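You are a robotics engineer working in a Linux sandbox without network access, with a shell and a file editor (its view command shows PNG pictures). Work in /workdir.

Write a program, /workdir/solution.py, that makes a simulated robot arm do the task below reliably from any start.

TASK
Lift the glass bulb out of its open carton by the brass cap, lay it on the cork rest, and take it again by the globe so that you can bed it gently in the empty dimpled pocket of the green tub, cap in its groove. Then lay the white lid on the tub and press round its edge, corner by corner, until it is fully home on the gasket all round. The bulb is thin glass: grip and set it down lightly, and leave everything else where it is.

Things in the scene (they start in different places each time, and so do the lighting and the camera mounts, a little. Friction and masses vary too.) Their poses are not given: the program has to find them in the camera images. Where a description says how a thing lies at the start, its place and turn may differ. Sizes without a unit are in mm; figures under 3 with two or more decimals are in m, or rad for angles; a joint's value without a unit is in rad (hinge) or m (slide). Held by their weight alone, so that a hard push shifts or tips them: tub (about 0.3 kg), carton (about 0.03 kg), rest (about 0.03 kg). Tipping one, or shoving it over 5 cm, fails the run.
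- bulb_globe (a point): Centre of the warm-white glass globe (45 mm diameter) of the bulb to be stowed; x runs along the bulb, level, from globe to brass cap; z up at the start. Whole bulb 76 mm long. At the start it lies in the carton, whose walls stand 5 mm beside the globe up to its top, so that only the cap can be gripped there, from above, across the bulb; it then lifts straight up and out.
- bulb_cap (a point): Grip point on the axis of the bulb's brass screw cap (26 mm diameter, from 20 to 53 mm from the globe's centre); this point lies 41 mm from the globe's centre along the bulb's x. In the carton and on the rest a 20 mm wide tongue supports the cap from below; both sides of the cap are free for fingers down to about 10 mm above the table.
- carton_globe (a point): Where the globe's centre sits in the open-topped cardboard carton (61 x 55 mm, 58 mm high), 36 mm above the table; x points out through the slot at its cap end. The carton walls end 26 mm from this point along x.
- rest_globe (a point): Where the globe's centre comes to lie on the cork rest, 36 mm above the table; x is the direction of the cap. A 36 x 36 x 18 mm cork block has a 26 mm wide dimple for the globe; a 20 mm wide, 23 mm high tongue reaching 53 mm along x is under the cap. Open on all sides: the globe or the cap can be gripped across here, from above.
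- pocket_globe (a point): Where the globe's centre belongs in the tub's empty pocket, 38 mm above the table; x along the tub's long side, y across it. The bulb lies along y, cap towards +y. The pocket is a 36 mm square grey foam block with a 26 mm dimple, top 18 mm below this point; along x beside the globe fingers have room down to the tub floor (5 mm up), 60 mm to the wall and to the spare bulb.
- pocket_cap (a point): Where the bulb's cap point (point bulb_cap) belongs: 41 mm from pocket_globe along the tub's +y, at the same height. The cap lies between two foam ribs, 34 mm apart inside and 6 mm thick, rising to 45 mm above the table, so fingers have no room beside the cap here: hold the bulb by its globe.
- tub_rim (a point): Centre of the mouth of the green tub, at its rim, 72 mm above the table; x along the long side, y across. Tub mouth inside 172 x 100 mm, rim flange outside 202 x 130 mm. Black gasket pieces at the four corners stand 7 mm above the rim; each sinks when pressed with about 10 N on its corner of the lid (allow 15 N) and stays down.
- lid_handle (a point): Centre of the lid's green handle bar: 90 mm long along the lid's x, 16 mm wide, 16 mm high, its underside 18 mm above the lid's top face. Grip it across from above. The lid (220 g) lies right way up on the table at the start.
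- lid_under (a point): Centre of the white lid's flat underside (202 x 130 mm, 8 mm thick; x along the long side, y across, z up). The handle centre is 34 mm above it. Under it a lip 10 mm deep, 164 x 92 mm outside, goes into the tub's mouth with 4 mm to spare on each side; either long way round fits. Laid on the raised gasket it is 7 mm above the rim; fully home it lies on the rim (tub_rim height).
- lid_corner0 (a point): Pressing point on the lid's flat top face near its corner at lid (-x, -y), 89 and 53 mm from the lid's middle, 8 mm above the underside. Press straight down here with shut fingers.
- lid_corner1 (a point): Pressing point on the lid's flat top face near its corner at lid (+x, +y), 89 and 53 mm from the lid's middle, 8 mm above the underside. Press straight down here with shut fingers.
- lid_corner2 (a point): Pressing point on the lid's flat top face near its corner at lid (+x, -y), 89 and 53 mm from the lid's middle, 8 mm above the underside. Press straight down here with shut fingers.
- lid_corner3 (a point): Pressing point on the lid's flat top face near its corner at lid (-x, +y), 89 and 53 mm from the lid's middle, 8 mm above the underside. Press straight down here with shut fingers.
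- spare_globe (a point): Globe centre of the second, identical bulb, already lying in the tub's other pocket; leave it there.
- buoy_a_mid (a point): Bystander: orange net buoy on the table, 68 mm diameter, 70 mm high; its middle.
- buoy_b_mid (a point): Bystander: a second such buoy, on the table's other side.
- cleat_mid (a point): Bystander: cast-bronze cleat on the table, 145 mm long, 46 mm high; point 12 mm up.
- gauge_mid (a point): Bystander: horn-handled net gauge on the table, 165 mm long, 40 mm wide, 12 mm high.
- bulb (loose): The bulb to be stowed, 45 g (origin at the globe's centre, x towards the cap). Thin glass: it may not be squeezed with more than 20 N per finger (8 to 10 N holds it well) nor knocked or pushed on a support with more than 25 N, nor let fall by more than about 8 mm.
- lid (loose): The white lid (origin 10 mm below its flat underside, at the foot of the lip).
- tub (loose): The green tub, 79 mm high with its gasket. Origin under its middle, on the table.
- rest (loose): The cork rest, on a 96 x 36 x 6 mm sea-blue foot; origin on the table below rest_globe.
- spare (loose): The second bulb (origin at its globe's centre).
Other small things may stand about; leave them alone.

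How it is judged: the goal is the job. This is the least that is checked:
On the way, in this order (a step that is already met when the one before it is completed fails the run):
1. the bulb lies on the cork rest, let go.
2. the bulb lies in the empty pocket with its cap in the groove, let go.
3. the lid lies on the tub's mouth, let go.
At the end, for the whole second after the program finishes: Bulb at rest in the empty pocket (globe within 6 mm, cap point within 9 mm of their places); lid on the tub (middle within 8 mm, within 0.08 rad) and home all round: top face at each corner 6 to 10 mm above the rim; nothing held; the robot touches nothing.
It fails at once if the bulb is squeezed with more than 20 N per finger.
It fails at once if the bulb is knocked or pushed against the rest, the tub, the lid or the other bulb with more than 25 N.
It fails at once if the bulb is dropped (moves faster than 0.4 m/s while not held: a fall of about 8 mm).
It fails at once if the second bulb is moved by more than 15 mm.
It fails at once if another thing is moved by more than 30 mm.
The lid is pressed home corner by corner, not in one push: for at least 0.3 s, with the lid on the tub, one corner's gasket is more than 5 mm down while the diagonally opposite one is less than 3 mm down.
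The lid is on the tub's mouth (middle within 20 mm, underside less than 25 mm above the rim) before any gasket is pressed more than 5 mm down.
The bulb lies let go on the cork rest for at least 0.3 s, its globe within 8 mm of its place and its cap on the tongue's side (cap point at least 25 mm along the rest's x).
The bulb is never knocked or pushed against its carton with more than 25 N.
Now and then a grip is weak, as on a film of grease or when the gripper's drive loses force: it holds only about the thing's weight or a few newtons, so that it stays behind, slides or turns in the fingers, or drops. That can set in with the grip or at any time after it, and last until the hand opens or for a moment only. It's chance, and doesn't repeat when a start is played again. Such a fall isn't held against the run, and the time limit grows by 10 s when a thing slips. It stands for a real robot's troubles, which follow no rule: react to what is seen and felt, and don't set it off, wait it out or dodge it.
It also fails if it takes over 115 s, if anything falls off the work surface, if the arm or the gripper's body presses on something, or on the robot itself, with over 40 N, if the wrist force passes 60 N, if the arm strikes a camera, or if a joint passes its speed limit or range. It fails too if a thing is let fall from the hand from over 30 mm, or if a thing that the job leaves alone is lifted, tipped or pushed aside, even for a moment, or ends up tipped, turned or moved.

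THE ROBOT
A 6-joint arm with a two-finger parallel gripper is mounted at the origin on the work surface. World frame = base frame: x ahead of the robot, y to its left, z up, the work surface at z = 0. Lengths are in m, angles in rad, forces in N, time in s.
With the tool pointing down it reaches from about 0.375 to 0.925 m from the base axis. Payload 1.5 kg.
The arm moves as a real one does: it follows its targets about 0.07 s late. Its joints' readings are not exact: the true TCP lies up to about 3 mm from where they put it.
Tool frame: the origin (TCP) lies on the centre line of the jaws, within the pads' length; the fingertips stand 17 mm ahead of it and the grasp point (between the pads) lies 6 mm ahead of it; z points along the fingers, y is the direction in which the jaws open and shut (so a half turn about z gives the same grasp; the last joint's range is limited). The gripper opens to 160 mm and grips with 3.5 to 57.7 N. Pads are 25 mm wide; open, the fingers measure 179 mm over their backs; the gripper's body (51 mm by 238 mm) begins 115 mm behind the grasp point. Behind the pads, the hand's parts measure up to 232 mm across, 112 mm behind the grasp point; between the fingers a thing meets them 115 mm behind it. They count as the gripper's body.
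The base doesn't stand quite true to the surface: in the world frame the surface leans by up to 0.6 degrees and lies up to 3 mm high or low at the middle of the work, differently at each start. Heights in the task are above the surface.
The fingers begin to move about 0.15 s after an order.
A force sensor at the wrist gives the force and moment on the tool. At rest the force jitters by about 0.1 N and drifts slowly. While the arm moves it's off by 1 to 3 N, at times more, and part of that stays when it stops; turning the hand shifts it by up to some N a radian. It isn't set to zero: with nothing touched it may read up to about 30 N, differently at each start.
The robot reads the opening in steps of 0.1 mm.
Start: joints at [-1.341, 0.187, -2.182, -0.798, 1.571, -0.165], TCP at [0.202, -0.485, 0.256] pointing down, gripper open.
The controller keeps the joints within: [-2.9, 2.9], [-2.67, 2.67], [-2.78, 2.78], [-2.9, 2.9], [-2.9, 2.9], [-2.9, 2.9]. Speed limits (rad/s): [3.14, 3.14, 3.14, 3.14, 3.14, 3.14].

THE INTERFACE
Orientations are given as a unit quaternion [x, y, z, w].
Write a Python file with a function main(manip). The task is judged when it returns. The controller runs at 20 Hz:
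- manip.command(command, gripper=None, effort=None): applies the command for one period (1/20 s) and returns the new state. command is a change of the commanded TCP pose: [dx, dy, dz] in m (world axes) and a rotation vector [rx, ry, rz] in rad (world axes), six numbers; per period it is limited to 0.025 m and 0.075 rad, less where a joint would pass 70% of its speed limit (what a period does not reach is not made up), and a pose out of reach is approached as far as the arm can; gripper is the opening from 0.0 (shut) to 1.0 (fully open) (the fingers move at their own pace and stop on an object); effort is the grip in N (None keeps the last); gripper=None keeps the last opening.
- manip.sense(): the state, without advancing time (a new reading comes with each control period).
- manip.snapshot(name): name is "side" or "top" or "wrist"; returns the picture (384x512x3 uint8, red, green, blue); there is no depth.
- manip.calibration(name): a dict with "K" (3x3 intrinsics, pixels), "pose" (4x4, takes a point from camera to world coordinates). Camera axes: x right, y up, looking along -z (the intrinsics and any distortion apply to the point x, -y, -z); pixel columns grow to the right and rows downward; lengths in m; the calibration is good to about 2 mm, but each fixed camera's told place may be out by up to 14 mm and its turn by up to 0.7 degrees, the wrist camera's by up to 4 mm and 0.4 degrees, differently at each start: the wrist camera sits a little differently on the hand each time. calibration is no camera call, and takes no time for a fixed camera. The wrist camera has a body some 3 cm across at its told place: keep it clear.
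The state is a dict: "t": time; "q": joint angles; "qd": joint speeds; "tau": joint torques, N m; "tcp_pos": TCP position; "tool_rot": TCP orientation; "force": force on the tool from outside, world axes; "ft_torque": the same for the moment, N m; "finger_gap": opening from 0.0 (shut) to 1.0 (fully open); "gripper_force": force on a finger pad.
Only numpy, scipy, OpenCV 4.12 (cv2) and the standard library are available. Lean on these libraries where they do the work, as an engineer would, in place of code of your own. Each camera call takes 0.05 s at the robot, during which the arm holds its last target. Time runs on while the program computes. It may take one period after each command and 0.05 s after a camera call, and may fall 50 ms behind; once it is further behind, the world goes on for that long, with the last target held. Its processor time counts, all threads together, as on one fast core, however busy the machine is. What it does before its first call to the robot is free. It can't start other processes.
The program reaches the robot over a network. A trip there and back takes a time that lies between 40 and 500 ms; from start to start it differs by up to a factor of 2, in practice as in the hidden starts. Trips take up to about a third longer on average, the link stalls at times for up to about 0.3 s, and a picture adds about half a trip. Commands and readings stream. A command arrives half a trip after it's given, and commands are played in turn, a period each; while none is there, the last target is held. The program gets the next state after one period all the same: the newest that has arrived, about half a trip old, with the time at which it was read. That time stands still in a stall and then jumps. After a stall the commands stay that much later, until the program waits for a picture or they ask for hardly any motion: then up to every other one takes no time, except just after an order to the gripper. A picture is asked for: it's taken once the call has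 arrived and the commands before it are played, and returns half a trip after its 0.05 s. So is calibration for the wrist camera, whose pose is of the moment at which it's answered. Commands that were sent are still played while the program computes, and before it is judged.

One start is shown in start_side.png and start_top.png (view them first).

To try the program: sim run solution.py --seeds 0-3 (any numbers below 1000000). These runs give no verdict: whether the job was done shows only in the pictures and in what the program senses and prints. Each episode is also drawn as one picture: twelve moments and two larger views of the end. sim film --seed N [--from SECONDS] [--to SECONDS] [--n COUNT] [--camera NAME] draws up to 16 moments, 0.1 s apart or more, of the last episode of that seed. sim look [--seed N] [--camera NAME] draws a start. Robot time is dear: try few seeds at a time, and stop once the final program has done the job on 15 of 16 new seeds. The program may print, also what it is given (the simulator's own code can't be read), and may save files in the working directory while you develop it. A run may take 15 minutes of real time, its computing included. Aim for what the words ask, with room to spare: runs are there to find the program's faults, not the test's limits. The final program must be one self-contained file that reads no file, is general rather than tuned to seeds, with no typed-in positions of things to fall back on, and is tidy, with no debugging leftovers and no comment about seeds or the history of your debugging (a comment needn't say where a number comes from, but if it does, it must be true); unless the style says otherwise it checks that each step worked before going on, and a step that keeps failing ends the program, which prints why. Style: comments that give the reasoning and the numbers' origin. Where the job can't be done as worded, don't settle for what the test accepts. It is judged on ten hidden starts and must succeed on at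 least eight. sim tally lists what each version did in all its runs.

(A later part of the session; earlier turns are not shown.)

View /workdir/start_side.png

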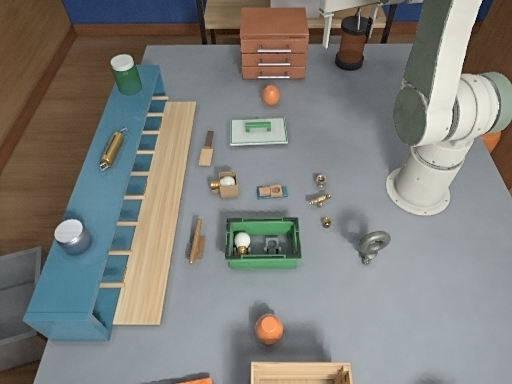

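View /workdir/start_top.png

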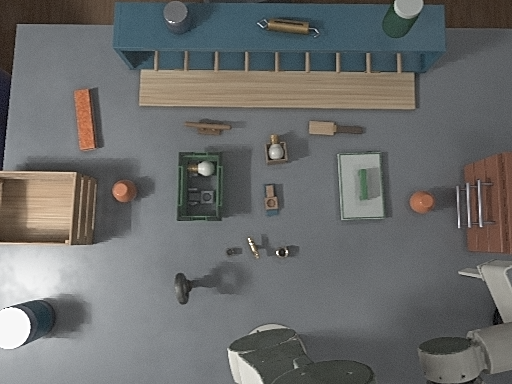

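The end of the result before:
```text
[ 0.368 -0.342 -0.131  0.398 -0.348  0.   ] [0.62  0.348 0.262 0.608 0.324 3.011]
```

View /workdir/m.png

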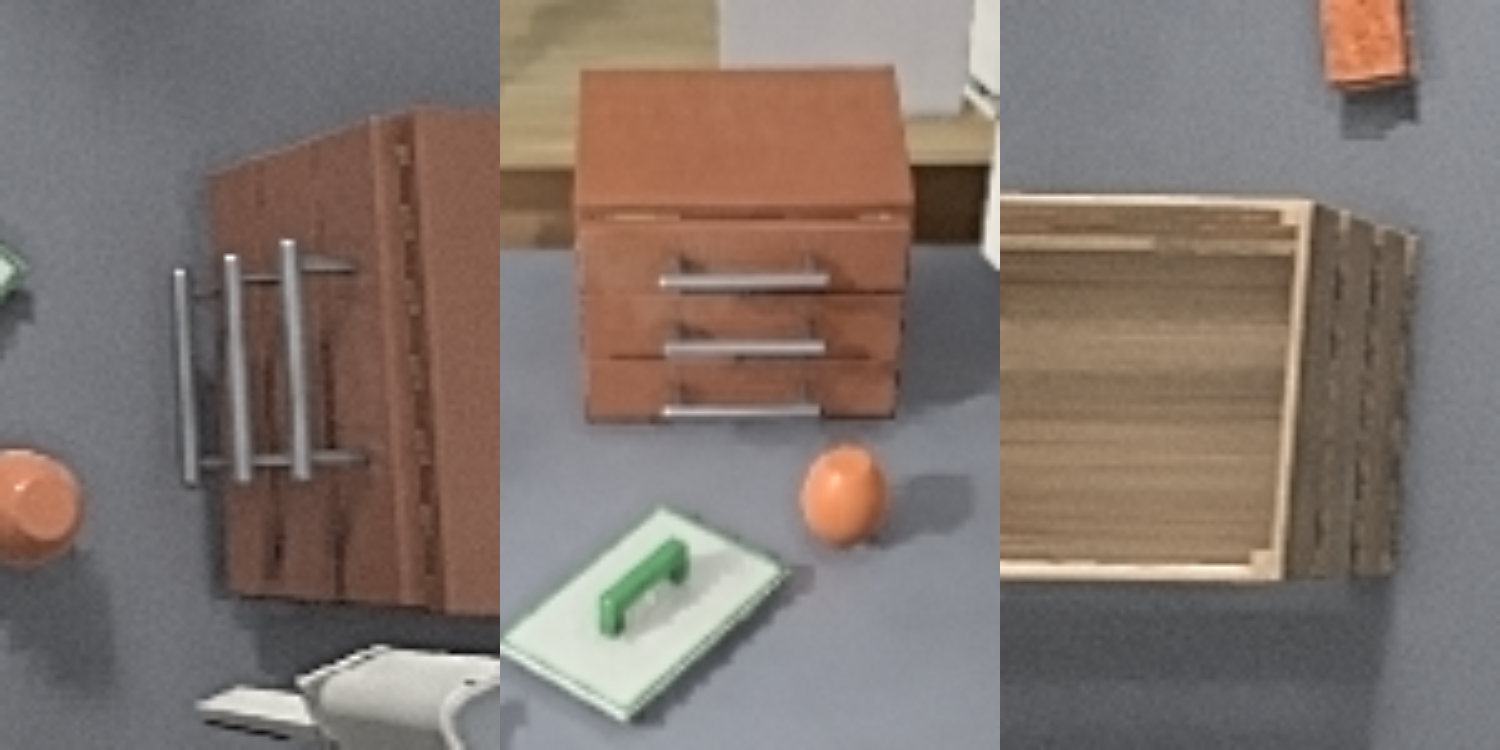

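Create /workdir/solution.py:
```python
"""Stow a glass bulb in the tub by way of the cork rest, then lay the lid on and press it home.

Seeing.  The top camera only says roughly where things are (colour patterns).  Each thing is
then measured from close above by fitting a model of its edges to a wrist picture.  The wrist
camera's mount is first corrected by fitting the finger pads in the same way.

Touching.  The arm is stiff (5 to 15 N/mm, measured) and its readings arrive late, so every
contact is made at a creep whose speed is set by the measured delay of the link.

Slipping.  A grip is checked in a picture just after lift-off and again before setting down,
and by the finger gap all the way.  Every try starts by looking where the thing is now.

Lengths are in m, except in the models of things, which are written in mm like the task.
"""
from dataclasses import dataclass
from functools import partial
from itertools import product
from typing import Callable

import cv2
import numpy as np
from numpy.linalg import inv, norm
from scipy.optimize import least_squares
from scipy.spatial.transform import Rotation

MM = 1e-3


class Failure(Exception):
    """A step keeps failing: the program ends."""


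class Retry(Exception):
    """This try went wrong and the hand is open: look again and start over."""


# ---------------------------------------------------------------------------------- poses

def pose(xyz=(0, 0, 0), yaw=0.0, pitch=0.0, roll=0.0):
    """A 4x4 pose.  Positive pitch dips the x axis (for the bulb: the cap)."""
    T = np.eye(4)
    T[:3, :3] = Rotation.from_euler("ZYX", [yaw, pitch, roll]).as_matrix()
    T[:3, 3] = xyz
    return T


def apply(T, points):
    return np.asarray(points) @ T[:3, :3].T + T[:3, 3]


def yaw_of(T):
    return np.arctan2(T[1, 0], T[0, 0])


def pitch_of(T):
    return np.arctan2(-T[2, 0], np.hypot(T[0, 0], T[1, 0]))


def level(T, z=None):
    """T without its tilt, at height z if one is given."""
    return pose((T[0, 3], T[1, 3], T[2, 3] if z is None else z), yaw_of(T))


def shifted(T, xyz):
    T = T.copy()
    T[:3, 3] += xyz
    return T


def raised(T, dz):
    return shifted(T, (0, 0, dz))


def distance(A, B):
    return norm(A[:3, 3] - B[:3, 3])


def wrap(angle, period=2 * np.pi):
    return (angle + period / 2) % period - period / 2


def turns(n, period=2 * np.pi):
    return np.arange(n) * period / n


# ------------------------------------------------------------------- what things look like
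# Sizes are the task's.  Those it doesn't give (the rim's strips, the lid's stripe, the bulb's
# neck, the pads' outline, the pockets' places in the tub) were measured in wrist pictures.
#
# Cues, for finding a thing: (colour, where it is, where it is not), seen from above.

def box(x, y, x0, x1, half_width):
    return (x >= x0) & (x <= x1) & (np.abs(y) <= half_width)


def frame(x, y, hx, hy, width):
    return box(x, y, -hx - width, hx + width, hy + width) & ~box(x, y, -hx, hx, hy)


def tub_cues(x, y):
    rim = frame(x, y, 82, 46, 19)
    # The spare bulb tells one end from the other.
    return [("green", rim, frame(x, y, 104, 68, 12)),
            ("pale", np.hypot(x - 56, y + 15) < 22, rim | (np.hypot(x + 56, y - 15) < 22))]


def lid_cues(x, y):
    face, around = frame(x, y, 70, 34, 23), frame(x, y, 104, 68, 12)
    return [("pale", face, around), ("green", frame(x, y, 95, 59, 6), face | around),
            ("green", box(x, y, -45, 45, 14), face)]


def rest_cues(x, y):
    around = frame(x - 13, y, 50, 22, 8)
    return [("warm", box(x, y, -17, 17, 17), around), ("warm", box(x, y, 19, 52, 9), around),
            ("blue", box(x, y, -35, -21, 17), around)]


def bulb_cues(x, y, rise=0.0):
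    """`rise` is the angle by which the cap points towards the camera."""
    c, s = np.cos(rise), np.sin(rise)
    near, far = 26 * c - 9 * s, 52 * c + 9 * s
    cap, r = box(x, y, near, far, 11), np.hypot(x, y)
    globe, ring = (r < 20) & ~cap, (r > 25) & (r < 33)
    beside_cap = box(x, y, max(near + 6, 24), far + 10, 22) & ~box(x, y, 0, far + 3, 15)
    return [("pale", globe, ring & (x < 15)), ("pale", globe, ring & (x > -15)),
            ("yellow", cap, globe), ("yellow", cap, beside_cap)]


# Edges, for measuring a thing: rows of (point, direction along the edge, direction across it,
# RGB weights of a colour that rises in that direction).  They depend on the camera's place,
# `eye`, in the thing's frame.

LIGHT = (1 / 3, 1 / 3, 1 / 3)
GREEN = (0, 1, 0)
WARM = (1, 0, -1)
NOT_BLUE = (0, 0, -0.6)
NOT_GREEN = (1, -0.7, 0)


def edge_rows(points, along, across, colour):
    return np.hstack(np.broadcast_arrays(points * MM, along, across, colour))


def line(a, b, across, colour, step):
    a, b = np.array(a, float), np.array(b, float)
    n = max(2, round(norm(b - a) / step))
    points = a + (b - a) * ((np.arange(n) + 0.5) / n)[:, None]
    return edge_rows(points, (b - a) / norm(b - a), across, colour)


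def tub_edges(eye):
    """Both sides of the flat black strips in the rim, between the gasket pieces."""
    rows = []
    for s in (-1, 1):
        for y, out in ((54, -s), (62, s)):
            rows.append(line((-50, s * y, 72), (50, s * y, 72), (0, out, 0), GREEN, 4))
        for x, out in ((90, -s), (98, s)):
            rows.append(line((s * x, -15, 72), (s * x, 15, 72), (out, 0, 0), GREEN, 2))
    return np.vstack(rows)


def lid_edges(eye):
    """The inner side of the green stripe round the top face (origin: the underside's middle)."""
    rows = []
    for s in (-1, 1):
        rows.append(line((-93, s * 59.5, 8), (93, s * 59.5, 8), (0, -s, 0), NOT_GREEN, 5))
        rows.append(line((s * 95.5, -57, 8), (s * 95.5, 57, 8), (-s, 0, 0), NOT_GREEN, 4))
    return np.vstack(rows)


def rest_edges(eye):
    """The cork's outline: each upright face's foot if the face is seen, else its top."""
    faces = [((-18, -16), (-18, 16), (-1, 0), 18), ((53, -8), (53, 8), (1, 0), 23)]
    for s in (-1, 1):
        faces += [((-16, 18 * s), (16, 18 * s), (0, s), 18), ((23, 10 * s), (51, 10 * s), (0, s), 23)]
    rows = []
    for a, b, out, top in faces:
        z = 6 if np.dot(eye[:2] / MM - a, out) > 0 else top
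        rows.append(line((*a, z), (*b, z), (-out[0], -out[1], 0), WARM, 2))
    return np.vstack(rows)


def bulb_edges(eye):
    """The outlines of globe, neck and cap, and the line where the glass meets the brass."""
    R, r, neck, end = 22.3, 12.7, 23.0, 53.0
    sin, cos = 0.466, 0.885             # of the half angle of the neck, a cone tangent to the globe
    eye, axis = eye / MM, np.array([1.0, 0, 0])
    off_axis = np.hypot(eye[1], eye[2])
    up = np.array([0, eye[1], eye[2]]) / off_axis
    side = np.cross(axis, up)

    sight, k, a = eye / norm(eye), R / norm(eye), turns(48)[:, None]
    out = k * sight + np.sqrt(1 - k * k) * (np.cos(a) * side + np.sin(a) * np.cross(sight, side))
    out = out[out[:, 0] < sin]
    rows = [edge_rows(R * out, np.cross(sight, out), -out, LIGHT)]
    for s in (-1, 1):
        k = (R - eye[0] * sin) / (cos * off_axis)
        if abs(k) < 1:
            radial = k * up + s * np.sqrt(1 - k * k) * side
            out = sin * axis + cos * radial
            rows.append(line(R * out, R * out + 13 * (cos * axis - sin * radial), -out, LIGHT, 2.5))
        k = min(r / off_axis, 1)
        out = k * up + s * np.sqrt(1 - k * k) * side
        rows.append(line(r * out + (neck + 3) * axis, r * out + (end - 1) * axis, -out, WARM, 2.5))
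    a = np.linspace(-1.1, 1.1, 13)[:, None]
    for x, inward, near, colour in ((neck, 1, 1, NOT_BLUE), (end, -1, np.sign(end - eye[0]), WARM)):
        out = near * np.cos(a) * up + np.sin(a) * side
        rows.append(edge_rows(r * out + x * axis, np.cross(axis, out), inward * axis, colour))
    rows = np.vstack(rows)

    # Leave out what the bulb hides of itself, taking its inside as a row of balls.
    points = rows[:, :3] / MM
    rays = (eye - points) / norm(eye - points, axis=1, keepdims=True)
    seen = np.ones(len(rows), bool)
    for x, radius in ((0, R - 1), (28, r - 1), (35, r - 1), (42, r - 1)):
        to_ball = x * axis - points
        ahead = np.maximum((to_ball * rays).sum(1), 0)
        seen &= norm(to_ball - ahead[:, None] * rays, axis=1) > radius
    return rows[seen]


def pad_edges(eye, gap):
    """The black pads' outlines in the tool frame; unlike the shiny fingers they hold in any light."""
    y, rows = gap / 2 / MM, []
    for s, inset in ((-1, 0.75), (1, 1.4)):
        rows += [line((-11.5, s * (y + inset), -45), (-11.5, s * (y + inset), 13), (-1, 0, 0), LIGHT, 3),
                 line((12.5, s * (y + 2.5), -45), (12.5, s * (y + 2.5), 13), (1, 0, 0), LIGHT, 8),
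                 line((-9, s * (y + 0.75), 16.5), (9, s * (y + 0.75), 16.5), (0, 0, 1), LIGHT, 1.2),
                 line((-9, s * (y + 2.5), -52), (9, s * (y + 2.5), -52), (0, 0, -1), LIGHT, 1.2)]
    return np.vstack(rows)


@dataclass
class Thing:
    name: str
    cues: Callable
    edges: Callable
    radius: float               # of a circle that holds the cues
    cue_height: float           # of the cues above the thing's origin
    pose: np.ndarray            # where it is believed to be
    solids: tuple = ()          # boxes (x0, x1, y0, y1, top), in mm, that fingers must keep out of
    lost: bool = False          # it left the hand unplanned, somewhere near `pose`


# ---------------------------------------------------------------------------------- vision

def ramp(value, low, high):
    return np.clip((value - low) / (high - low), 0, 1)


class View:
    """A picture and the camera that took it."""

    def __init__(self, image, K, camera):
        self.K, self.camera, self.eye = np.array(K), np.array(camera), np.array(camera)[:3, 3]
        self.free = np.ones(image.shape[:2], np.uint8)      # 0 where the hand is in the way
        # The grey table fills most of a picture, so the median colour stands for the lighting.
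        rgb = image.astype(np.float32) + 5
        rgb /= np.median(rgb[:320:4, ::4].reshape(-1, 3), axis=0)
        self.smooth = cv2.GaussianBlur(rgb, (0, 0), 0.7)
        r, g, b = cv2.split(rgb)
        mean = (r + g + b) / 3
        self.colours = {"green": ramp((g - np.maximum(r, b)) / mean, 0.0, 0.18),
                        "warm": ramp((r - b) / mean, 0.05, 0.4),
                        "yellow": ramp((np.minimum(r, g) - b) / np.maximum(mean, 0.7), 0.05, 0.45),
                        "blue": ramp((b - r) / mean, 0.0, 0.25),
                        "pale": ramp(np.minimum(np.minimum(r, g), b), 0.7, 1.7)}

    def project(self, points):
        p = (points - self.eye) @ self.camera[:3, :3] * (1, -1, -1)
        return p[..., :2] / p[..., 2:] * self.K[[0, 1], [0, 1]] + self.K[:2, 2]

    def colour_at(self, name, points):
        """How much of a colour shows at a 2-D array of world points (0 behind the hand)."""
        uv = self.project(points).astype(np.float32)
        return cv2.remap(self.colours[name] * self.free, uv, None, cv2.INTER_LINEAR)

    def along_sight(self, point, z):
        """The point at height z that looks to be in the same place as `point`."""
        return self.eye + (point - self.eye) * (z - self.eye[2]) / (point[2] - self.eye[2])

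    def search(self, cues, radius, centre, span, cell, yaws, avoid=None):
        """Best match of the cues on the level plane through `centre`: (score, pose).

        The score is the geometric mean of the cues' contrasts, so that all must be there."""
        k = int(radius / cell)
        steps = [np.arange(-n - k, n + k + 1) for n in np.ceil(np.array(span) / cell).astype(int)]
        x, y = np.meshgrid(centre[0] + cell * steps[0], centre[1] + cell * steps[1], indexing="ij")
        plane = np.dstack([x, y, np.full_like(x, centre[2])])
        maps = {name: self.colour_at(name, plane) for name in self.colours}
        plane = plane[k:-k, k:-k]
        allowed = 1.0 if avoid is None else norm(plane[..., :2] - avoid[:2], axis=2) > 25 * MM
        u, v = np.mgrid[-k:k + 1, -k:k + 1] * cell / MM
        best = (-1.0, None)
        for yaw in yaws:
            c, s = np.cos(yaw), np.sin(yaw)
            score, tests = allowed, cues(c * u + s * v, c * v - s * u)
            for name, inside, outside in tests:
                kernel = np.float32(inside / inside.sum() - outside / outside.sum())
                score = score * np.maximum(cv2.matchTemplate(maps[name], kernel, cv2.TM_CCORR), 0)
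            i = np.unravel_index(score.argmax(), score.shape)
            if score[i] ** (1 / len(tests)) > best[0]:
                best = (score[i] ** (1 / len(tests)), pose(plane[i], yaw))
        return best

    def find_edges(self, model, T, reach):
        """Look `reach` pixels either way across each edge of the model, placed at T.

        Returns, for the points the hand doesn't hide: model point, the edge's pixel, the unit
        normal, the edge's distance from where it was expected, and its strength."""
        edges = model(apply(inv(T), self.eye))
        points = apply(T, edges[:, :3])
        uv = self.project(points)
        along, side = (self.project(points + MM * edges[:, i:i + 3] @ T[:3, :3].T) - uv for i in (3, 6))
        along /= norm(along, axis=1, keepdims=True) + 1e-9
        normal = along[:, ::-1] * (1, -1)
        normal *= np.where((side * normal).sum(1) < 0, -1, 1)[:, None]
        s = np.arange(-reach - 1, reach + 1.01, 0.5)
        grid = np.float32(uv[:, None] + s[:, None] * normal[:, None])
        profile = sum(cv2.remap(self.smooth, grid + np.float32(k * along[:, None]), None, cv2.INTER_LINEAR)
                      for k in (-1, 0, 1)) / 3
        profile = np.einsum("nsc,nc->ns", profile, edges[:, 9:])
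        slope = profile[:, 2:] - profile[:, :-2]
        before, here, after, s = slope[:, :-2], slope[:, 1:-1], slope[:, 2:], s[2:-2]
        merit = ((here >= before) & (here > after)) * here * np.exp(-0.5 * (s / reach) ** 2)
        best = np.arange(len(uv)), merit.argmax(1)
        a, b, c = before[best], here[best], after[best]
        shift = s[best[1]] + np.clip(0.25 * (a - c) / np.minimum(a - 2 * b + c, -1e-6), -0.5, 0.5)
        seen = cv2.remap(self.free, np.float32(uv[:, None] + normal[:, None] * [[-2], [2]]), None,
                         cv2.INTER_NEAREST).all(1)
        return (edges[seen, :3], (uv + shift[:, None] * normal)[seen], normal[seen], shift[seen],
                merit[best][seen])

    def support(self, model, T, reach):
        """The share of the model's visible edges that have a clear edge about where T puts them."""
        *_, shift, strength = self.find_edges(model, T, reach)
        agreement = ramp(strength, FAINT_EDGE / 2, 2 * FAINT_EDGE) * np.exp(-(shift / (0.7 * reach)) ** 2)
        return agreement.sum() / (len(shift) + 5)

    def fit(self, model, guess, sigma, reaches=(6, 4, 2.5, 2), pivot=(0, 0, 0)):
        """Pull the model onto the picture's edges: (pose, support).

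        `sigma` is how well the guess is known: x, y, z, roll, pitch, yaw in its own axes."""
        def placed(x):
            D = np.eye(4)
            D[:3, :3] = cv2.Rodrigues((x * sigma)[3:])[0]
            D[:3, 3] = (x * sigma)[:3] + pivot - D[:3, :3] @ pivot
            return guess @ D

        def cost(x, points, uv, normal, scale):
            # Cauchy loss on the edges only: shadows give false ones, but the prior stays Gaussian.
            miss = ((self.project(apply(placed(x), points)) - uv) * normal).sum(1) / scale
            return np.r_[np.sign(miss) * np.sqrt(np.log1p(miss * miss)), x]

        x = np.zeros(6)
        for reach in reaches:
            points, uv, normal, _, strength = self.find_edges(model, placed(x), reach)
            found = strength > FAINT_EDGE
            if found.sum() < 12:
                return guess, 0.0
            x = least_squares(cost, x, args=(points[found], uv[found], normal[found], reach / 4),
                              method="lm", max_nfev=60, xtol=1e-3, ftol=1e-3).x
        return placed(x), self.support(model, placed(x), 2)

    def best_fit(self, model, guesses, sigma, reaches=(6, 4, 2.5, 2), tries=4):
        """Fit from the likeliest few of many guesses and keep the best."""
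        guesses = sorted(guesses, key=lambda T: -self.support(model, T, reaches[1]))[:tries]
        return max((self.fit(model, T, sigma, reaches) for T in guesses), key=lambda result: result[1])


FAINT_EDGE = 0.028      # per pixel, as a share of the table's brightness: a little above the noise
GOOD_FIT = 0.6          # support from which a fit is taken as it is
POOR_FIT = 0.4          # support below which the thing counts as not seen


def locate(view, thing, guess, z_sigma=4 * MM, tilt_sigma=0.005):
    """Measure a thing that stands level near `guess`.  The top camera may be 30 mm out."""
    cell = 2 * MM if thing.radius < 0.1 else 3 * MM
    _, T = view.search(thing.cues, thing.radius, raised(guess, thing.cue_height)[:3, 3], (0.036, 0.036),
                       cell, yaw_of(guess) + 0.06 * np.arange(-6, 7))
    return view.fit(thing.edges, level(T, guess[2, 3]), (0.01, 0.01, z_sigma, tilt_sigma, tilt_sigma, 0.2))


def relocate_bulb(view, bulb, centre, span, spare):
    """Find a bulb that may lie any way, on the table or on top of something."""
    guesses = []
    for rise, angles in ((0.0, (-0.5, -0.25, 0, 0.25, 0.5)), (0.9, (0.6, 0.8, 1.0, 1.2))):
        score, T = view.search(partial(bulb_cues, rise=rise), bulb.radius, (*centre[:2], 0.036), (span, span),
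                               3 * MM, turns(32), spare)
        if score < 0.15:
            continue
        to_eye = (view.eye - T[:3, 3]) / norm(view.eye - T[:3, 3])
        for z, angle in product((0.023, 0.036, 0.05, 0.065, 0.08), angles):
            axis = np.cos(angle) * T[:3, 0] + np.sin(angle) * to_eye
            guesses.append(pose(view.along_sight(T[:3, 3], z), np.arctan2(axis[1], axis[0]),
                                -np.arcsin(axis[2] / norm(axis))))
    if not guesses:
        return None, 0.0
    T, support = view.best_fit(bulb_edges, guesses, (0.01, 0.01, 0.01, 1e-3, 0.2, 0.2), tries=6)
    return pose(T[:3, 3], yaw_of(T), pitch_of(T)), support


def relocate_lid(view, lid, centre, span):
    """Find a lid that may lie on the table, on the tub, or aslant on something."""
    guesses, tilts = [], (-0.4, -0.2, 0, 0.2, 0.4)
    for z in (0.01, 0.045, 0.08):
        _, T = view.search(lid_cues, lid.radius, (*centre[:2], z + lid.cue_height), (span, span), 5 * MM,
                           turns(30, np.pi))
        guesses += [pose((*T[:2, 3], z), yaw_of(T), pitch, roll) for pitch, roll in product(tilts, tilts)]
    return view.best_fit(lid_edges, guesses, (0.02, 0.02, 0.03, 0.2, 0.2, 0.2), (14, 9, 6, 4, 2.5, 2))


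# ------------------------------------------------------------------------------------- arm

PERIOD = 0.05
STROKE = 0.160
# Moves are planned for the hand frame: at the grasp point, z up the fingers, x to the camera.
HAND_IN_TOOL = pose((0, 0, 6 * MM), roll=np.pi)
FINGERTIP = 11 * MM     # below the grasp point
NEAREST = 0.385         # from the base axis; the elbow is at its limit at 0.375


def tool_pose(state):
    T = pose(state["tcp_pos"])
    T[:3, :3] = Rotation.from_quat(state["tool_rot"]).as_matrix()
    return T


def base_angle(H):
    """Joint 1 for a hand pose; the hand sits 86 mm beside the arm's plane (from joint readings)."""
    return np.arctan2(H[1, 3], H[0, 3]) - np.arcsin(0.086 / max(norm(H[:2, 3]), 0.3))


def can_turn_to(H):
    """Joint 6 is the base angle less the hand's yaw, and ends at 2.9."""
    return abs(wrap(yaw_of(H) - base_angle(H))) < 2.85


def within_reach(H):
    """Close to the base, lean the hand so that the wrist (0.26 above it) can stay further out."""
    r = norm(H[:2, 3])
    lean = np.array([-H[1, 3], H[0, 3], 0]) / r * np.clip((NEAREST - r) / 0.26, 0, 0.4)
    H = H.copy()
    H[:3, :3] = Rotation.from_rotvec(lean).as_matrix() @ H[:3, :3]
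    return H


def to_polar(H):
    """Paths are straight in these coordinates: they never cut in towards the base."""
    yaw, pitch, roll = Rotation.from_matrix(H[:3, :3]).as_euler("ZYX")
    return np.array([norm(H[:2, 3]), np.arctan2(H[1, 3], H[0, 3]), H[2, 3],
                     base_angle(H) + wrap(yaw - base_angle(H)), pitch, roll])


def from_polar(p):
    return pose((p[0] * np.cos(p[1]), p[0] * np.sin(p[1]), p[2]), *p[3:])


def duration(a, b, speed, accel):
    """Time for a minimum-jerk leg, whose peaks are 1.875 d/T and 5.77 d/T^2.

    The controller drops what exceeds 1.5 rad/s at the tool or 2.2 rad/s at a joint."""
    d = b - a
    length, turn = norm([d[0], d[1] * max(a[0], b[0]), d[2]]), norm(d[3:])
    last_joint = abs(d[3] - d[1]) + 0.7 * abs(d[0])
    shoulder = norm(d[[0, 2]]) / max(min(a[0], b[0]) - 0.21, 0.16) + abs(d[4]) + abs(d[5])
    return max(1.875 * max(length / speed, turn / 1.4, last_joint / 1.9, shoulder / 1.8),
               np.sqrt(5.77 * max(length / accel, turn / 4)), 0.15)


class Arm:
    """Streams moves, keeps track of the commanded pose, and takes wrist pictures."""

    def __init__(self, manip):
        self.manip = manip
        start = manip.sense()["t"]
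        told = manip.calibration("wrist")
        self.state = manip.sense()
        self.trip = self.state["t"] - start
        self.K, self.mount = told["K"], inv(tool_pose(self.state)) @ told["pose"]
        self.mount_support = 0.0
        self.goal, self.goal_known = level(self.hand), False
        self.opening, self.effort = STROKE, 9.0
        self.holding = None     # width of the thing in the fingers

    @property
    def hand(self):
        return tool_pose(self.state) @ HAND_IN_TOOL

    @property
    def gap(self):
        return self.state["finger_gap"] * STROKE

    @property
    def delay(self):
        """From an order to the reading that shows it: a trip, the arm's lag and a period or two."""
        return self.trip + 0.15

    def step(self, H):
        old, new = self.goal @ inv(HAND_IN_TOOL), H @ inv(HAND_IN_TOOL)
        move = new[:3, 3] - old[:3, 3]
        turn = Rotation.from_matrix(new[:3, :3] @ old[:3, :3].T).as_rotvec()
        self.state = self.manip.command(np.r_[move, turn], self.opening / STROKE, self.effort)
        self.goal = H
        if self.holding and self.gap < self.holding - 2.5 * MM:
            # Open and stop at once, or the fingers may come down on what fell.
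            self.opening, self.holding = self.holding + 15 * MM, None
            for share in (0.6, 0.3):
                self.step(shifted(self.goal, share * move * (1, 1, 0)))
            raise Retry("it slipped out of the fingers")

    def wait(self, seconds, until=lambda: False):
        for _ in range(int(np.ceil(seconds / PERIOD))):
            if until():
                break
            self.step(self.goal)

    def move(self, *goals, speed=0.45, accel=1.0):
        """Through the goals in turn; each leg starts in the last 30 % of the one before."""
        if not all(can_turn_to(H) for H in goals):
            raise Failure("the wrist can't turn as far as the job needs")
        points = [to_polar(self.goal)] + [to_polar(within_reach(H)) for H in goals]
        legs, end, last = [], 0.0, 0.0
        for a, b in zip(points, points[1:]):
            if norm(b - a) > 1e-5:
                T = duration(a, b, speed, accel)
                start = end - 0.3 * min(T, last)
                legs.append((start, T, b - a))
                end, last = start + T, T
        for t in PERIOD * np.arange(1, np.ceil(end / PERIOD) + 1):
            p = points[0].copy()
            for start, T, change in legs:
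                u = np.clip((t - start) / T, 0, 1)
                p += u ** 3 * (10 - 15 * u + 6 * u * u) * change
            self.step(from_polar(p))

    def above(self, z):
        """The present pose, raised straight up to z if it is lower."""
        return raised(self.goal, max(z - self.goal[2, 3], 0))

    def settle_at(self, H):
        """Let the readings catch up, then take out the millimetre or so that joint friction leaves."""
        self.wait(self.delay + 0.1)
        error = np.clip(H[:2, 3] - self.hand[:2, 3], -2 * MM, 2 * MM)
        self.step(shifted(self.goal, (*error, 0)))

    def creep(self, depth, overshoot, until, slant=(0, 0)):
        """Go down by at most `depth` until a reading says stop; returns whether one did.

        The hand runs on by `overshoot` while that reading is on its way.  It stands still when
        the link stalls."""
        floor, seen = self.goal[2, 3] - depth, None
        while not until():
            if self.goal[2, 3] <= floor:
                return False
            fresh, seen = self.state["t"] != seen, self.state["t"]
            down = fresh * overshoot / self.delay * PERIOD
            self.step(shifted(self.goal, down * np.array([*slant, -1])))
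        return True

    def push(self):
        """A gauge of the upward force from now on (the sensor has a large, wandering offset)."""
        zero = self.state["force"][2]
        return lambda: self.state["force"][2] - zero

    def close(self, width, effort):
        """Shut at 40 mm/s, so as not to knock, and only to just inside the thing's width."""
        self.effort = effort
        while self.opening > width - 5 * MM:
            self.opening = max(self.opening - 2 * MM, width - 5 * MM)
            self.step(self.goal)
        self.wait(self.delay + 0.7, until=lambda: self.state["gripper_force"] > 0.8 * effort)
        if abs(self.gap - width) > 2.4 * MM:
            self.release(width)
            raise Retry("the fingers didn't close on it")
        self.holding = width

    def release(self, width):
        self.opening, self.holding = width + 14 * MM, None
        self.wait(self.delay + 1.0, until=lambda: self.gap > width + 5 * MM)

    def look(self):
        self.wait(0.25)     # the arm lags its target and rings a little
        start = self.state["t"]
        image = self.manip.snapshot("wrist")
        self.state = self.manip.sense()
        self.trip = min(self.trip, (self.state["t"] - start) / 1.5)     # any one call may hit a stall
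        # Commands are relative: learn where they really put the hand.
        error = self.hand[:3, 3] - self.goal[:3, 3]
        if not self.goal_known or norm(error) > 2.5 * MM:
            self.goal, self.goal_known = shifted(self.goal, error), True
        return self.wrist_view(image)

    def wrist_view(self, image):
        tool = tool_pose(self.state)
        if self.mount_support < 0.8 and self.gap > STROKE - MM:
            self.correct_mount(image)
        view = View(image, self.K, tool @ self.mount)
        h = self.gap / 2 / MM
        solids = [list(product((-20, 26), (-130, 130), (-118, -109)))]      # the gripper's body
        for s in (-1, 1):                                                   # finger and its slide
            solids += [[*product((-13, 13), (s * h, s * (h + 10)), (17,)),
                        *product((-13, 13), (s * h, s * (h + 19)), (-95,))],
                       list(product((-15, 15), (s * (h - 3), s * (h + 60)), (-95, -109)))]
        for solid in solids:
            corners = view.project(apply(tool, np.array(solid) * MM))
            cv2.fillConvexPoly(view.free, cv2.convexHull(np.int32(np.round(corners))), 0)
        return view

    def correct_mount(self, image):
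        """The told mount may be 4 mm and 0.4 degrees out; the open pads show by how much."""
        view = View(image, self.K, self.mount)
        T, support = view.fit(partial(pad_edges, gap=self.gap), np.eye(4), [2.5 * MM] * 3 + [0.003] * 3,
                              (9, 6, 4, 2.5, 2), pivot=view.eye)
        if support > max(self.mount_support, POOR_FIT):
            self.mount, self.mount_support = inv(T) @ self.mount, support


# ------------------------------------------------------------------------------------- job

@dataclass(eq=False)
class Grip:
    point: np.ndarray       # the hand's pose in the thing's frame
    width: float
    effort: float


# The cap is taken 2 mm beyond its point, which keeps the pads 4 mm from the carton's wall.
CAP = Grip(pose((43 * MM, 0, 0)), 26 * MM, 9.0)
GLOBE = Grip(pose(), 45 * MM, 9.0)
HANDLE = Grip(pose((0, 0, 34 * MM)), 16 * MM, 25.0)

ON_REST = pose((0, 0, 36 * MM))
IN_POCKET = pose((-26 * MM, -15 * MM, 38 * MM), np.pi / 2)
SPARE = (56 * MM, -15 * MM, 38 * MM)
RIM, GASKET, LID_THICKNESS = 72 * MM, 7 * MM, 8 * MM
CORNERS = [(89 * MM, 53 * MM), (89 * MM, -53 * MM), (-89 * MM, -53 * MM), (-89 * MM, 53 * MM)]

TUB_SOLIDS = ((-101, -86, -65, 65, 79), (86, 101, -65, 65, 79), (-101, 101, -65, -50, 79),
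              (-101, 101, 50, 65, 79), (33, 79, -38, 38, 61), (-49, -43, 8, 40, 45), (-9, -3, 8, 40, 45),
              (-44, -8, -33, 38, 20))       # walls, spare bulb, ribs, block
LID_SOLIDS = ((-101, 101, -65, 65, 8), (-45, 45, -8, 8, 42))

CARRY = 0.145           # clears the tub (79 mm) even with a bulb that has swung down by 55 mm
TRIES = 7


class Job:
    def __init__(self, manip):
        self.manip, self.arm = manip, Arm(manip)
        self.home = self.arm.goal
        self.tub = Thing("tub", tub_cues, tub_edges, 0.145, RIM, pose(), TUB_SOLIDS)
        self.lid = Thing("lid", lid_cues, lid_edges, 0.145, LID_THICKNESS, pose((0, 0, 10 * MM)), LID_SOLIDS)
        self.rest = Thing("rest", rest_cues, rest_edges, 0.08, 18 * MM, pose())
        self.bulb = Thing("bulb", bulb_cues, bulb_edges, 0.068, 0.0, pose((0, 0, 36 * MM)))
        self.view = None        # the picture in which a thing was last measured
        self.blocked = set()    # ways of taking the fallen bulb that ran into something

    def run(self):
        self.survey()
        self.stow_bulb()
        self.close_tub()

    def report(self, text):
        print(f"{self.arm.state['t']:5.1f} s  {text}")

    # ---- finding things

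    def top_view(self):
        told = self.manip.calibration("top")
        return View(self.manip.snapshot("top"), told["K"], told["pose"])

    def spot(self, view, thing, z):
        """Search the table within the arm's reach for a thing with its origin at height z."""
        big = thing.radius > 0.1
        yaws = turns(24, np.pi) if thing is self.lid else turns(48 if big else 32)
        spare = apply(self.tub.pose, SPARE) if thing is self.bulb else None
        score, T = view.search(thing.cues, thing.radius, (0.56, 0, z + thing.cue_height), (0.24, 0.5),
                               6 * MM if big else 4 * MM, yaws, spare)
        if score < 0.15:
            raise Failure(f"the top camera doesn't show the {thing.name}")
        return level(T, z)

    def survey(self):
        top = self.top_view()
        self.arm.correct_mount(self.manip.snapshot("wrist"))
        for thing in (self.tub, self.lid, self.rest, self.bulb):
            thing.pose = self.spot(top, thing, thing.pose[2, 3])
        # The top camera's error and the table's height are much the same for all four things.
        rough = self.rest.pose
        self.measure(self.rest)
        for thing in (self.tub, self.lid, self.bulb):
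            thing.pose = shifted(thing.pose, (self.rest.pose - rough)[:3, 3])
        if self.arm.mount_support < POOR_FIT:
            raise Failure("the wrist camera doesn't show the finger pads")

    def look_at(self, thing, T, height=None):
        """A picture from above T, with the thing clear of the fingers."""
        arm = self.arm
        if thing is self.lid:       # either way round will do: take the one nearer the tub's
            T = pose(T[:3, 3], yaw_of(self.tub.pose) + wrap(yaw_of(T) - yaw_of(self.tub.pose), np.pi))
        if thing is self.tub:       # the picture is wider than high
            T = T @ IN_POCKET
        if height is None:
            height = {"lid": T[2, 3] + 0.14, "tub": CARRY}.get(thing.name, 0.125)
        H = level(T, height)
        while not can_turn_to(H @ pose(yaw=0.1)) or not can_turn_to(H @ pose(yaw=-0.1)):
            H = H @ pose(yaw=0.1 * np.sign(wrap(base_angle(H) - yaw_of(H))))
        H = H @ pose((-0.02 if thing is self.lid else 0, 0, 0))
        clear = min(height, CARRY)
        if arm.goal[2, 3] < clear - 0.03:       # don't spread the fingers while down among things
            arm.move(arm.above(clear - 0.01))
        wide = thing is self.tub or thing.lost or arm.mount_support < 0.8
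        arm.opening = STROKE if wide else 0.085
        arm.move(H)
        arm.wait(0.5, until=lambda: arm.gap > 0.7 * arm.opening)
        self.view = arm.look()
        return self.view

    def measure(self, thing):
        """Measure the tub or the rest, which stay about where they were."""
        for _ in range(3):
            T, support = locate(self.look_at(thing, thing.pose), thing, thing.pose)
            if support > POOR_FIT:
                thing.pose = level(T)
                return
        raise Failure(f"the wrist camera doesn't show the {thing.name}")

    def update_tub(self, view):
        T, support = locate(view, self.tub, self.tub.pose)
        if support > GOOD_FIT:
            self.tub.pose = level(T)
        return support > GOOD_FIT

    def relocate(self, view, thing, T, span):
        if thing is self.lid:
            return relocate_lid(view, thing, T[:3, 3], span)
        return relocate_bulb(view, thing, T[:3, 3], span, apply(self.tub.pose, SPARE))

    def find(self, thing):
        """Measure the bulb or the lid: where it should be, or else wherever it has got to."""
        if not thing.lost:
            view = self.look_at(thing, thing.pose)
            # The bulb is too small to give its own height well; that of its support is known.
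            sigmas = (0.3 * MM, 0.005) if thing is self.bulb else (4 * MM, 0.02)
            T, support = locate(view, thing, thing.pose, *sigmas)
            if support > GOOD_FIT:
                thing.pose = level(T)
                return
            T, support = self.relocate(view, thing, thing.pose, 0.06)
        else:
            support = 0.0
        thing.lost = True
        if support < POOR_FIT:
            T, support = self.relocate(self.look_at(thing, thing.pose, 0.24), thing, thing.pose, 0.2)
        if support > POOR_FIT and self.close_in(thing, T):
            return
        self.arm.move(self.arm.above(self.home[2, 3]), self.home)
        if not self.close_in(thing, self.spot(self.top_view(), thing, 0.02)):
            raise Failure(f"can't find the {thing.name} again")

    def close_in(self, thing, last):
        """Look from close by until two pictures agree: a fallen bulb may still be rolling."""
        for _ in range(6):
            view = self.look_at(thing, last, max(last[2, 3] + 0.11, CARRY))
            T, support = self.relocate(view, thing, last, 0.06)
            if support < POOR_FIT:
                return False
            if norm(view.along_sight(T[:3, 3], last[2, 3]) - last[:3, 3]) < 2.5 * MM:
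                thing.pose, thing.lost = T, False
                return True
            last = T
        return False

    # ---- holding things

    def pick(self, thing, grip, H, wary=False):
        """Take the thing with the hand at H; returns its pose in the hand."""
        arm = self.arm
        if not 0.3 < norm(H[:2, 3]) < 0.9:
            raise Failure(f"the {thing.name} lies out of reach")
        arm.opening = grip.width + (9 if wary else 15) * MM
        over = raised(H, max(0.1 - H[2, 3], 0.05))
        arm.wait(0.3 if arm.gap > 0.1 else 0.0)
        if wary:
            self.feel_down(over, H)
        else:
            arm.move(over, H, accel=0.5)
        arm.close(grip.width, grip.effort)
        held = inv(arm.hand) @ thing.pose
        held[1, 3] -= apply(held, grip.point[:3, 3])[1]     # the fingers have centred it

        # A failing grip shows in the first 12 mm, where putting the thing back does no harm.
        start = arm.goal
        arm.move(raised(start, 12 * MM), accel=0.4)
        held, slipped = self.check_grip(arm.look(), thing, grip, held)
        if slipped:
            arm.effort = 0.4 * grip.effort      # so that it yields in the fingers as it lands
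            arm.move(start, speed=0.025)
            arm.release(grip.width)
            raise Retry("it didn't come up with the fingers")
        return held

    def feel_down(self, over, H):
        """Go down to H where something may be in the fingers' way."""
        arm = self.arm
        depth = min(over[2, 3] - H[2, 3], 0.05)
        arm.move(over, raised(H, depth), accel=0.5)
        arm.settle_at(H)
        push = arm.push()
        # The pads still reach past the bulb's middle when stopped 7 mm short.
        if arm.creep(depth, 2.5 * MM, lambda: push() > 2.5):
            arm.move(raised(arm.goal, 3 * MM))
            if arm.goal[2, 3] > H[2, 3] + 7 * MM:
                raise Retry("something is in the fingers' way")

    def check_grip(self, view, thing, grip, held):
        """The thing's pose in the hand now, and whether it has slipped from `held`."""
        hand = self.arm.hand
        if thing is self.lid:
            guesses = [hand @ pose((0, 0, dz), pitch=pitch) @ held
                       for dz, pitch in product((0, -7 * MM, -14 * MM), (0, -0.15, 0.15, -0.3, 0.3))]
            T, support = view.best_fit(lid_edges, guesses, (5 * MM, MM, 6 * MM, 0.01, 0.1, 0.02),
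                                       (10, 6, 4, 2.5, 2), tries=2)
            if support < POOR_FIT:
                return held, False
            now = inv(hand) @ T
            return now, distance(now, held) > 5 * MM or abs(pitch_of(now) - pitch_of(held)) > 0.08

        # Gravity turns the bulb about the line between the pads, its heavy end down.
        heavy = 1 if grip is GLOBE else -1
        guesses = [hand @ pose((dx, 0, dz), pitch=heavy * angle) @ held
                   for dx, dz, angle in product((-3 * MM, 0, 3 * MM), (0, -5 * MM, -10 * MM),
                                                np.arange(0, 1.55, 0.1))]
        T, support = view.best_fit(bulb_edges, guesses, (3 * MM, 0.5 * MM, 3 * MM, 1e-3, 0.1, 0.04))
        same, same_support = view.fit(bulb_edges, hand @ held, (MM, 0.5 * MM, 0.3 * MM, 1e-3, 0.01, 0.02),
                                      (4, 2.5, 2))
        now = inv(hand) @ T
        moved = distance(now, held) > 4 * MM or now[:3, 0] @ held[:3, 0] < np.cos(0.2)
        if moved and support > same_support + 0.08:
            return now, True
        return held, False

    def set_down(self, H, grip, below):
        """Creep from just above H to the first touch, but at most `below` past H, and let go."""
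        arm = self.arm
        arm.settle_at(H)
        push = arm.push()

        def landed():       # a light push from higher up is only the thing turning level
            return push() > (1.5 if arm.hand[2, 3] < H[2, 3] + 3.5 * MM else 7.0)

        if arm.creep(arm.goal[2, 3] - H[2, 3] + below, 0.55 * MM, landed):
            arm.step(raised(arm.goal, 0.4 * MM))        # take back most of the overshoot
        arm.release(grip.width)

    def attempt(self, thing, action):
        """Run one try at moving a thing; if it goes wrong, note where to look for the thing."""
        try:
            action()
            return True
        except Retry as why:
            self.report(f"{thing.name}: {why}")
            hand = self.arm.hand
            if norm((hand - thing.pose)[:2, 3]) > 0.06 or hand[2, 3] > thing.pose[2, 3] + 0.07:
                thing.pose, thing.lost = level(hand, thing.pose[2, 3]), True
            return False

    # ---- the bulb

    def bulb_lies(self, seat, tolerance):
        T = inv(seat) @ self.bulb.pose
        return norm(T[:2, 3]) < tolerance and abs(T[2, 3]) < 7 * MM and T[0, 0] > np.cos(0.25)

    def stow_bulb(self):
        self.find(self.bulb)
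        in_carton = self.bulb.pose
        rested = False
        for _ in range(TRIES):
            if norm((self.bulb.pose - in_carton)[:2, 3]) < 12 * MM:
                grip, H, wary = CAP, self.hand_for(CAP, 0.0), False
            elif self.bulb_lies(self.rest.pose @ ON_REST, 7 * MM):
                self.report("bulb on the rest")
                rested, grip, H, wary = True, GLOBE, self.hand_for(GLOBE, 0.0), False
            else:
                grip, H, wary = self.choose_grip()
                self.measure_rest_again()
            self.attempt(self.bulb, lambda: self.move_bulb(grip, H, wary, rested))
            self.find(self.bulb)
            if rested and distance(self.bulb.pose, self.tub.pose) < 0.12:
                if not self.update_tub(self.view):
                    self.measure(self.tub)
                if self.bulb_lies(self.tub.pose @ IN_POCKET, 4 * MM):
                    self.report("bulb in its pocket")
                    return
        raise Failure("the bulb isn't in its pocket after several tries")

    def measure_rest_again(self):
        """A bulb that came down beside the light rest may have shoved it."""
        if distance(self.bulb.pose, self.rest.pose) < 0.12:
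            T, support = locate(self.view, self.rest, self.rest.pose, MM)
            if support > GOOD_FIT:
                self.rest.pose = level(T)

    def hand_for(self, grip, skew):
        """The hand's pose for a grip on the bulb as it lies: tilted with it, up to 20 degrees."""
        T = self.bulb.pose
        H = pose(apply(T, grip.point[:3, 3]), yaw_of(T) + skew, np.clip(pitch_of(T), -0.35, 0.35))
        H[2, 3] = max(H[2, 3], self.rest.pose[2, 3] + FINGERTIP + 7 * MM)
        return H

    def choose_grip(self):
        """For a fallen bulb: the grip with most room for the fingers, by the globe if possible."""
        options = []
        for grip, skew in [(GLOBE, skew) for skew in (0, 0.3, -0.3, 0.55, -0.55)] + [(CAP, 0)]:
            H = self.hand_for(grip, skew)
            if not can_turn_to(H):
                continue
            y = grip.width / 2 / MM + np.array([4, 10, 17])
            tips = apply(H, MM * np.array(list(product((-14, -5, 5, 14), np.r_[y, -y], (-12,)))))
            # Carton, cork, buoys and the other bystanders are all brown or orange.
            hit = self.view.colour_at("warm", tips[None])[0] > 0.5
            for thing in (self.tub, self.lid):
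                x, y, z = apply(inv(thing.pose), tips).T / MM
                for x0, x1, y0, y1, top in thing.solids:
                    hit |= (x > x0) & (x < x1) & (y > y0) & (y < y1) & (z < top)
            cost = hit.mean() + 0.03 * abs(skew) + 0.03 * (grip is CAP) + ((grip, skew) in self.blocked)
            options.append((cost, hit.any(), grip, skew, H))
        _, wary, grip, skew, H = min(options, key=lambda option: option[0])
        self.blocked.add((grip, skew))
        return grip, H, wary or distance(H, self.tub.pose) < 0.1

    def move_bulb(self, grip, H, wary, rested):
        arm = self.arm
        held = self.pick(self.bulb, grip, H, wary)
        self.blocked.clear()

        def fits_pocket():      # only then is there room for the fingers, and to swing the cap up
            return grip is GLOBE and abs(held[1, 0]) < 0.2 and pitch_of(held) < 0.95

        def over(seat):
            return level(self.hand_over(seat, grip, held, 0.0), CARRY)

        seat = None
        if rested and fits_pocket():
            # Come in across the tub's side, never over the spare bulb.
            pocket = self.tub.pose @ IN_POCKET
            side = np.clip(apply(inv(pocket), arm.goal[:3, 3])[0], -0.07, 0.07)
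            entry = over(pocket @ pose((side, 0, 0)))
            arm.move(arm.above(CARRY), entry, over(pocket), accel=0.7)
            view = arm.look()
            held, _ = self.check_grip(view, self.bulb, grip, held)
            if not self.update_tub(view):
                self.report("the tub is hard to see past the bulb")
            if fits_pocket():
                seat = self.tub.pose @ IN_POCKET
        if seat is None:
            seat = self.rest.pose @ ON_REST
            arm.move(arm.above(CARRY), over(seat), accel=0.7)
            held, _ = self.check_grip(arm.look(), self.bulb, grip, held)
        self.bulb.pose = seat
        self.lay_bulb(seat, grip, held)

    @staticmethod
    def hand_over(seat, grip, held, pitch):
        """The level hand's pose when the bulb, at this pitch, has its low end on the seat."""
        low_end = np.zeros(3)       # the globe, in its dimple
        place = np.zeros(3)
        if pitch > 0:               # the cap's lower edge, well onto the tongue
            low_end = np.array([53, 0, -13]) * MM
            place = low_end - (8 * MM * min(pitch / 0.6, 1), 0, 0)
        bulb = seat @ pose(place, pitch=pitch) @ pose(-low_end)
        # The bulb turns about the point of its axis that is between the pads.
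        pivot = np.array([np.clip(inv(held)[0, 3], 30 * MM, 48 * MM) if grip is CAP else 0, 0, 0])
        H = pose(yaw=yaw_of(seat) - np.arcsin(held[1, 0]))
        return shifted(H, apply(bulb, pivot) - apply(H @ held, pivot))

    def lay_bulb(self, seat, grip, held):
        arm = self.arm
        H = self.hand_over(seat, grip, held, 0.0)
        pitch = np.arctan2(-held[2, 0], held[0, 0])
        if abs(pitch) < 0.15:
            arm.move(level(H, arm.goal[2, 3]), raised(H, 3.5 * MM), accel=0.3)
        else:
            # Rest its low end on the seat and swing the hand round that, so that it turns level.
            self.report(f"bulb: turned {np.degrees(pitch):.0f} degrees in the fingers, easing it level")
            first = self.hand_over(seat, grip, held, pitch)
            arm.move(level(first, arm.goal[2, 3]), raised(first, 5 * MM), accel=0.3)
            arm.effort = 0.5 * grip.effort
            arm.settle_at(first)
            push = arm.push()
            arm.creep(8 * MM, 1.0 * MM, lambda: push() > 1.0)
            error = arm.goal[2, 3] - first[2, 3]
            for share in np.linspace(1, 0, int(abs(pitch) / 0.03))[1:]:
                arm.step(raised(self.hand_over(seat, grip, held, share * pitch),
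                                share * error + (1 - share) * 3.5 * MM))
        self.set_down(H, grip, 5 * MM)

    # ---- the lid

    def lid_on_tub(self):
        """Whether the lip (164 x 92) is over the mouth (172 x 100), give or take the camera's 1.5 mm."""
        lip = apply(inv(self.tub.pose) @ self.lid.pose, MM * np.array(list(product((-82, 82), (-46, 46), (0,)))))
        return (np.abs(lip[:, :2]) < (87.5 * MM, 51.5 * MM)).all() and abs(lip[:, 2].mean() - RIM - 3 * MM) < 7 * MM

    def close_tub(self):
        self.find(self.lid)
        for _ in range(TRIES):
            if self.lid_on_tub():
                self.report("lid on the tub")
                if self.press_lid():
                    self.report("lid home all round")
                    return
            else:
                self.attempt(self.lid, self.move_lid)
                self.find(self.lid)
        raise Failure("the lid isn't home after several tries")

    def move_lid(self):
        arm = self.arm
        if abs(wrap(yaw_of(self.lid.pose) - yaw_of(self.tub.pose))) > np.pi / 2:
            self.lid.pose = self.lid.pose @ pose(yaw=np.pi)
        held = self.pick(self.lid, HANDLE, self.lid.pose @ HANDLE.point)
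        seat = raised(self.tub.pose, RIM + GASKET)
        height = max(CARRY, arm.goal[2, 3] + 0.015)
        arm.move(level(arm.above(height)), level(seat @ inv(held), height), accel=0.7)
        held, _ = self.check_grip(arm.look(), self.lid, HANDLE, held)
        if abs(pitch_of(held)) < 0.03:      # within the camera's error
            held = level(held)
        H = seat @ inv(held)
        self.lid.pose = seat
        # From 4 mm up, a lip that misses the mouth is met at a creep too.
        arm.move(raised(H, height - H[2, 3]), raised(H, 4 * MM), accel=0.3)
        self.set_down(H, HANDLE, GASKET + 2 * MM)

    def press_lid(self):
        """Press round the edge; returns whether the lid is then home."""
        arm = self.arm
        home = level(self.lid.pose, self.tub.pose[2, 3] + RIM + LID_THICKNESS + FINGERTIP)
        home = pose(home[:3, 3], yaw_of(self.tub.pose) + wrap(yaw_of(home) - yaw_of(self.tub.pose), np.pi))
        arm.opening, arm.effort = 0.0, 25.0
        clear = 0.05        # over the handle at first, then over a corner that has rocked up
        heights = [0.0] * 4
        # The first two corners are pressed under a tilted lid, so they get a second press.
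        for n, i in enumerate((0, 1, 2, 3, 0, 1)):
            corner = home @ pose((*CORNERS[i], 0))
            start = (GASKET if n < 4 else 0) + 3 * MM
            arm.move(arm.above(corner[2, 3] + clear), raised(corner, clear), raised(corner, start))
            heights[i] = self.press(corner, start) - corner[2, 3]
            clear = 0.02
        arm.move(arm.above(home[2, 3] + 0.06))
        self.lid.pose = raised(home, -LID_THICKNESS - FINGERTIP)
        self.find(self.lid)
        # Four corners that are all down lie in a plane, at the height of the rim.
        warp = abs(heights[0] + heights[2] - heights[1] - heights[3])
        seen = (self.lid.pose - self.tub.pose)[2, 3] - RIM
        self.report(f"corners {np.round(np.array(heights) / MM, 1)} mm, lid seen {seen / MM:.1f} mm above the rim")
        return self.lid_on_tub() and warp < 2 * MM and max(heights) < 3.5 * MM and seen < 2 * MM

    def press(self, corner, start):
        """Press one corner to its hard stop; returns the hand's height there."""
        arm = self.arm
        arm.wait(arm.delay)
        push = arm.push()

        def firm():
            # Sinking took up to 17 N (a neighbour's gasket helps to bear); the stop is harder.
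            return push() > (22.0 if arm.hand[2, 3] < corner[2, 3] + 3 * MM else 28.0)

        # Under load the arm gives outwards about half as much as upwards (measured), which would
        # drag the lid; commanding a little inwards keeps the fingertips going straight down.
        inward = -corner[:2, 3] / norm(corner[:2, 3])
        if not arm.creep(start, 1.8 * MM, firm, 0.15 * inward):
            arm.creep(9 * MM, 0.9 * MM, firm, 0.35 * inward)
        arm.wait(0.2)
        return arm.hand[2, 3]


def main(manip):
    cv2.setNumThreads(1)    # all threads' time counts against the robot's
    try:
        Job(manip).run()
    except Failure as why:
        print(f"Stopped: {why}.")
```

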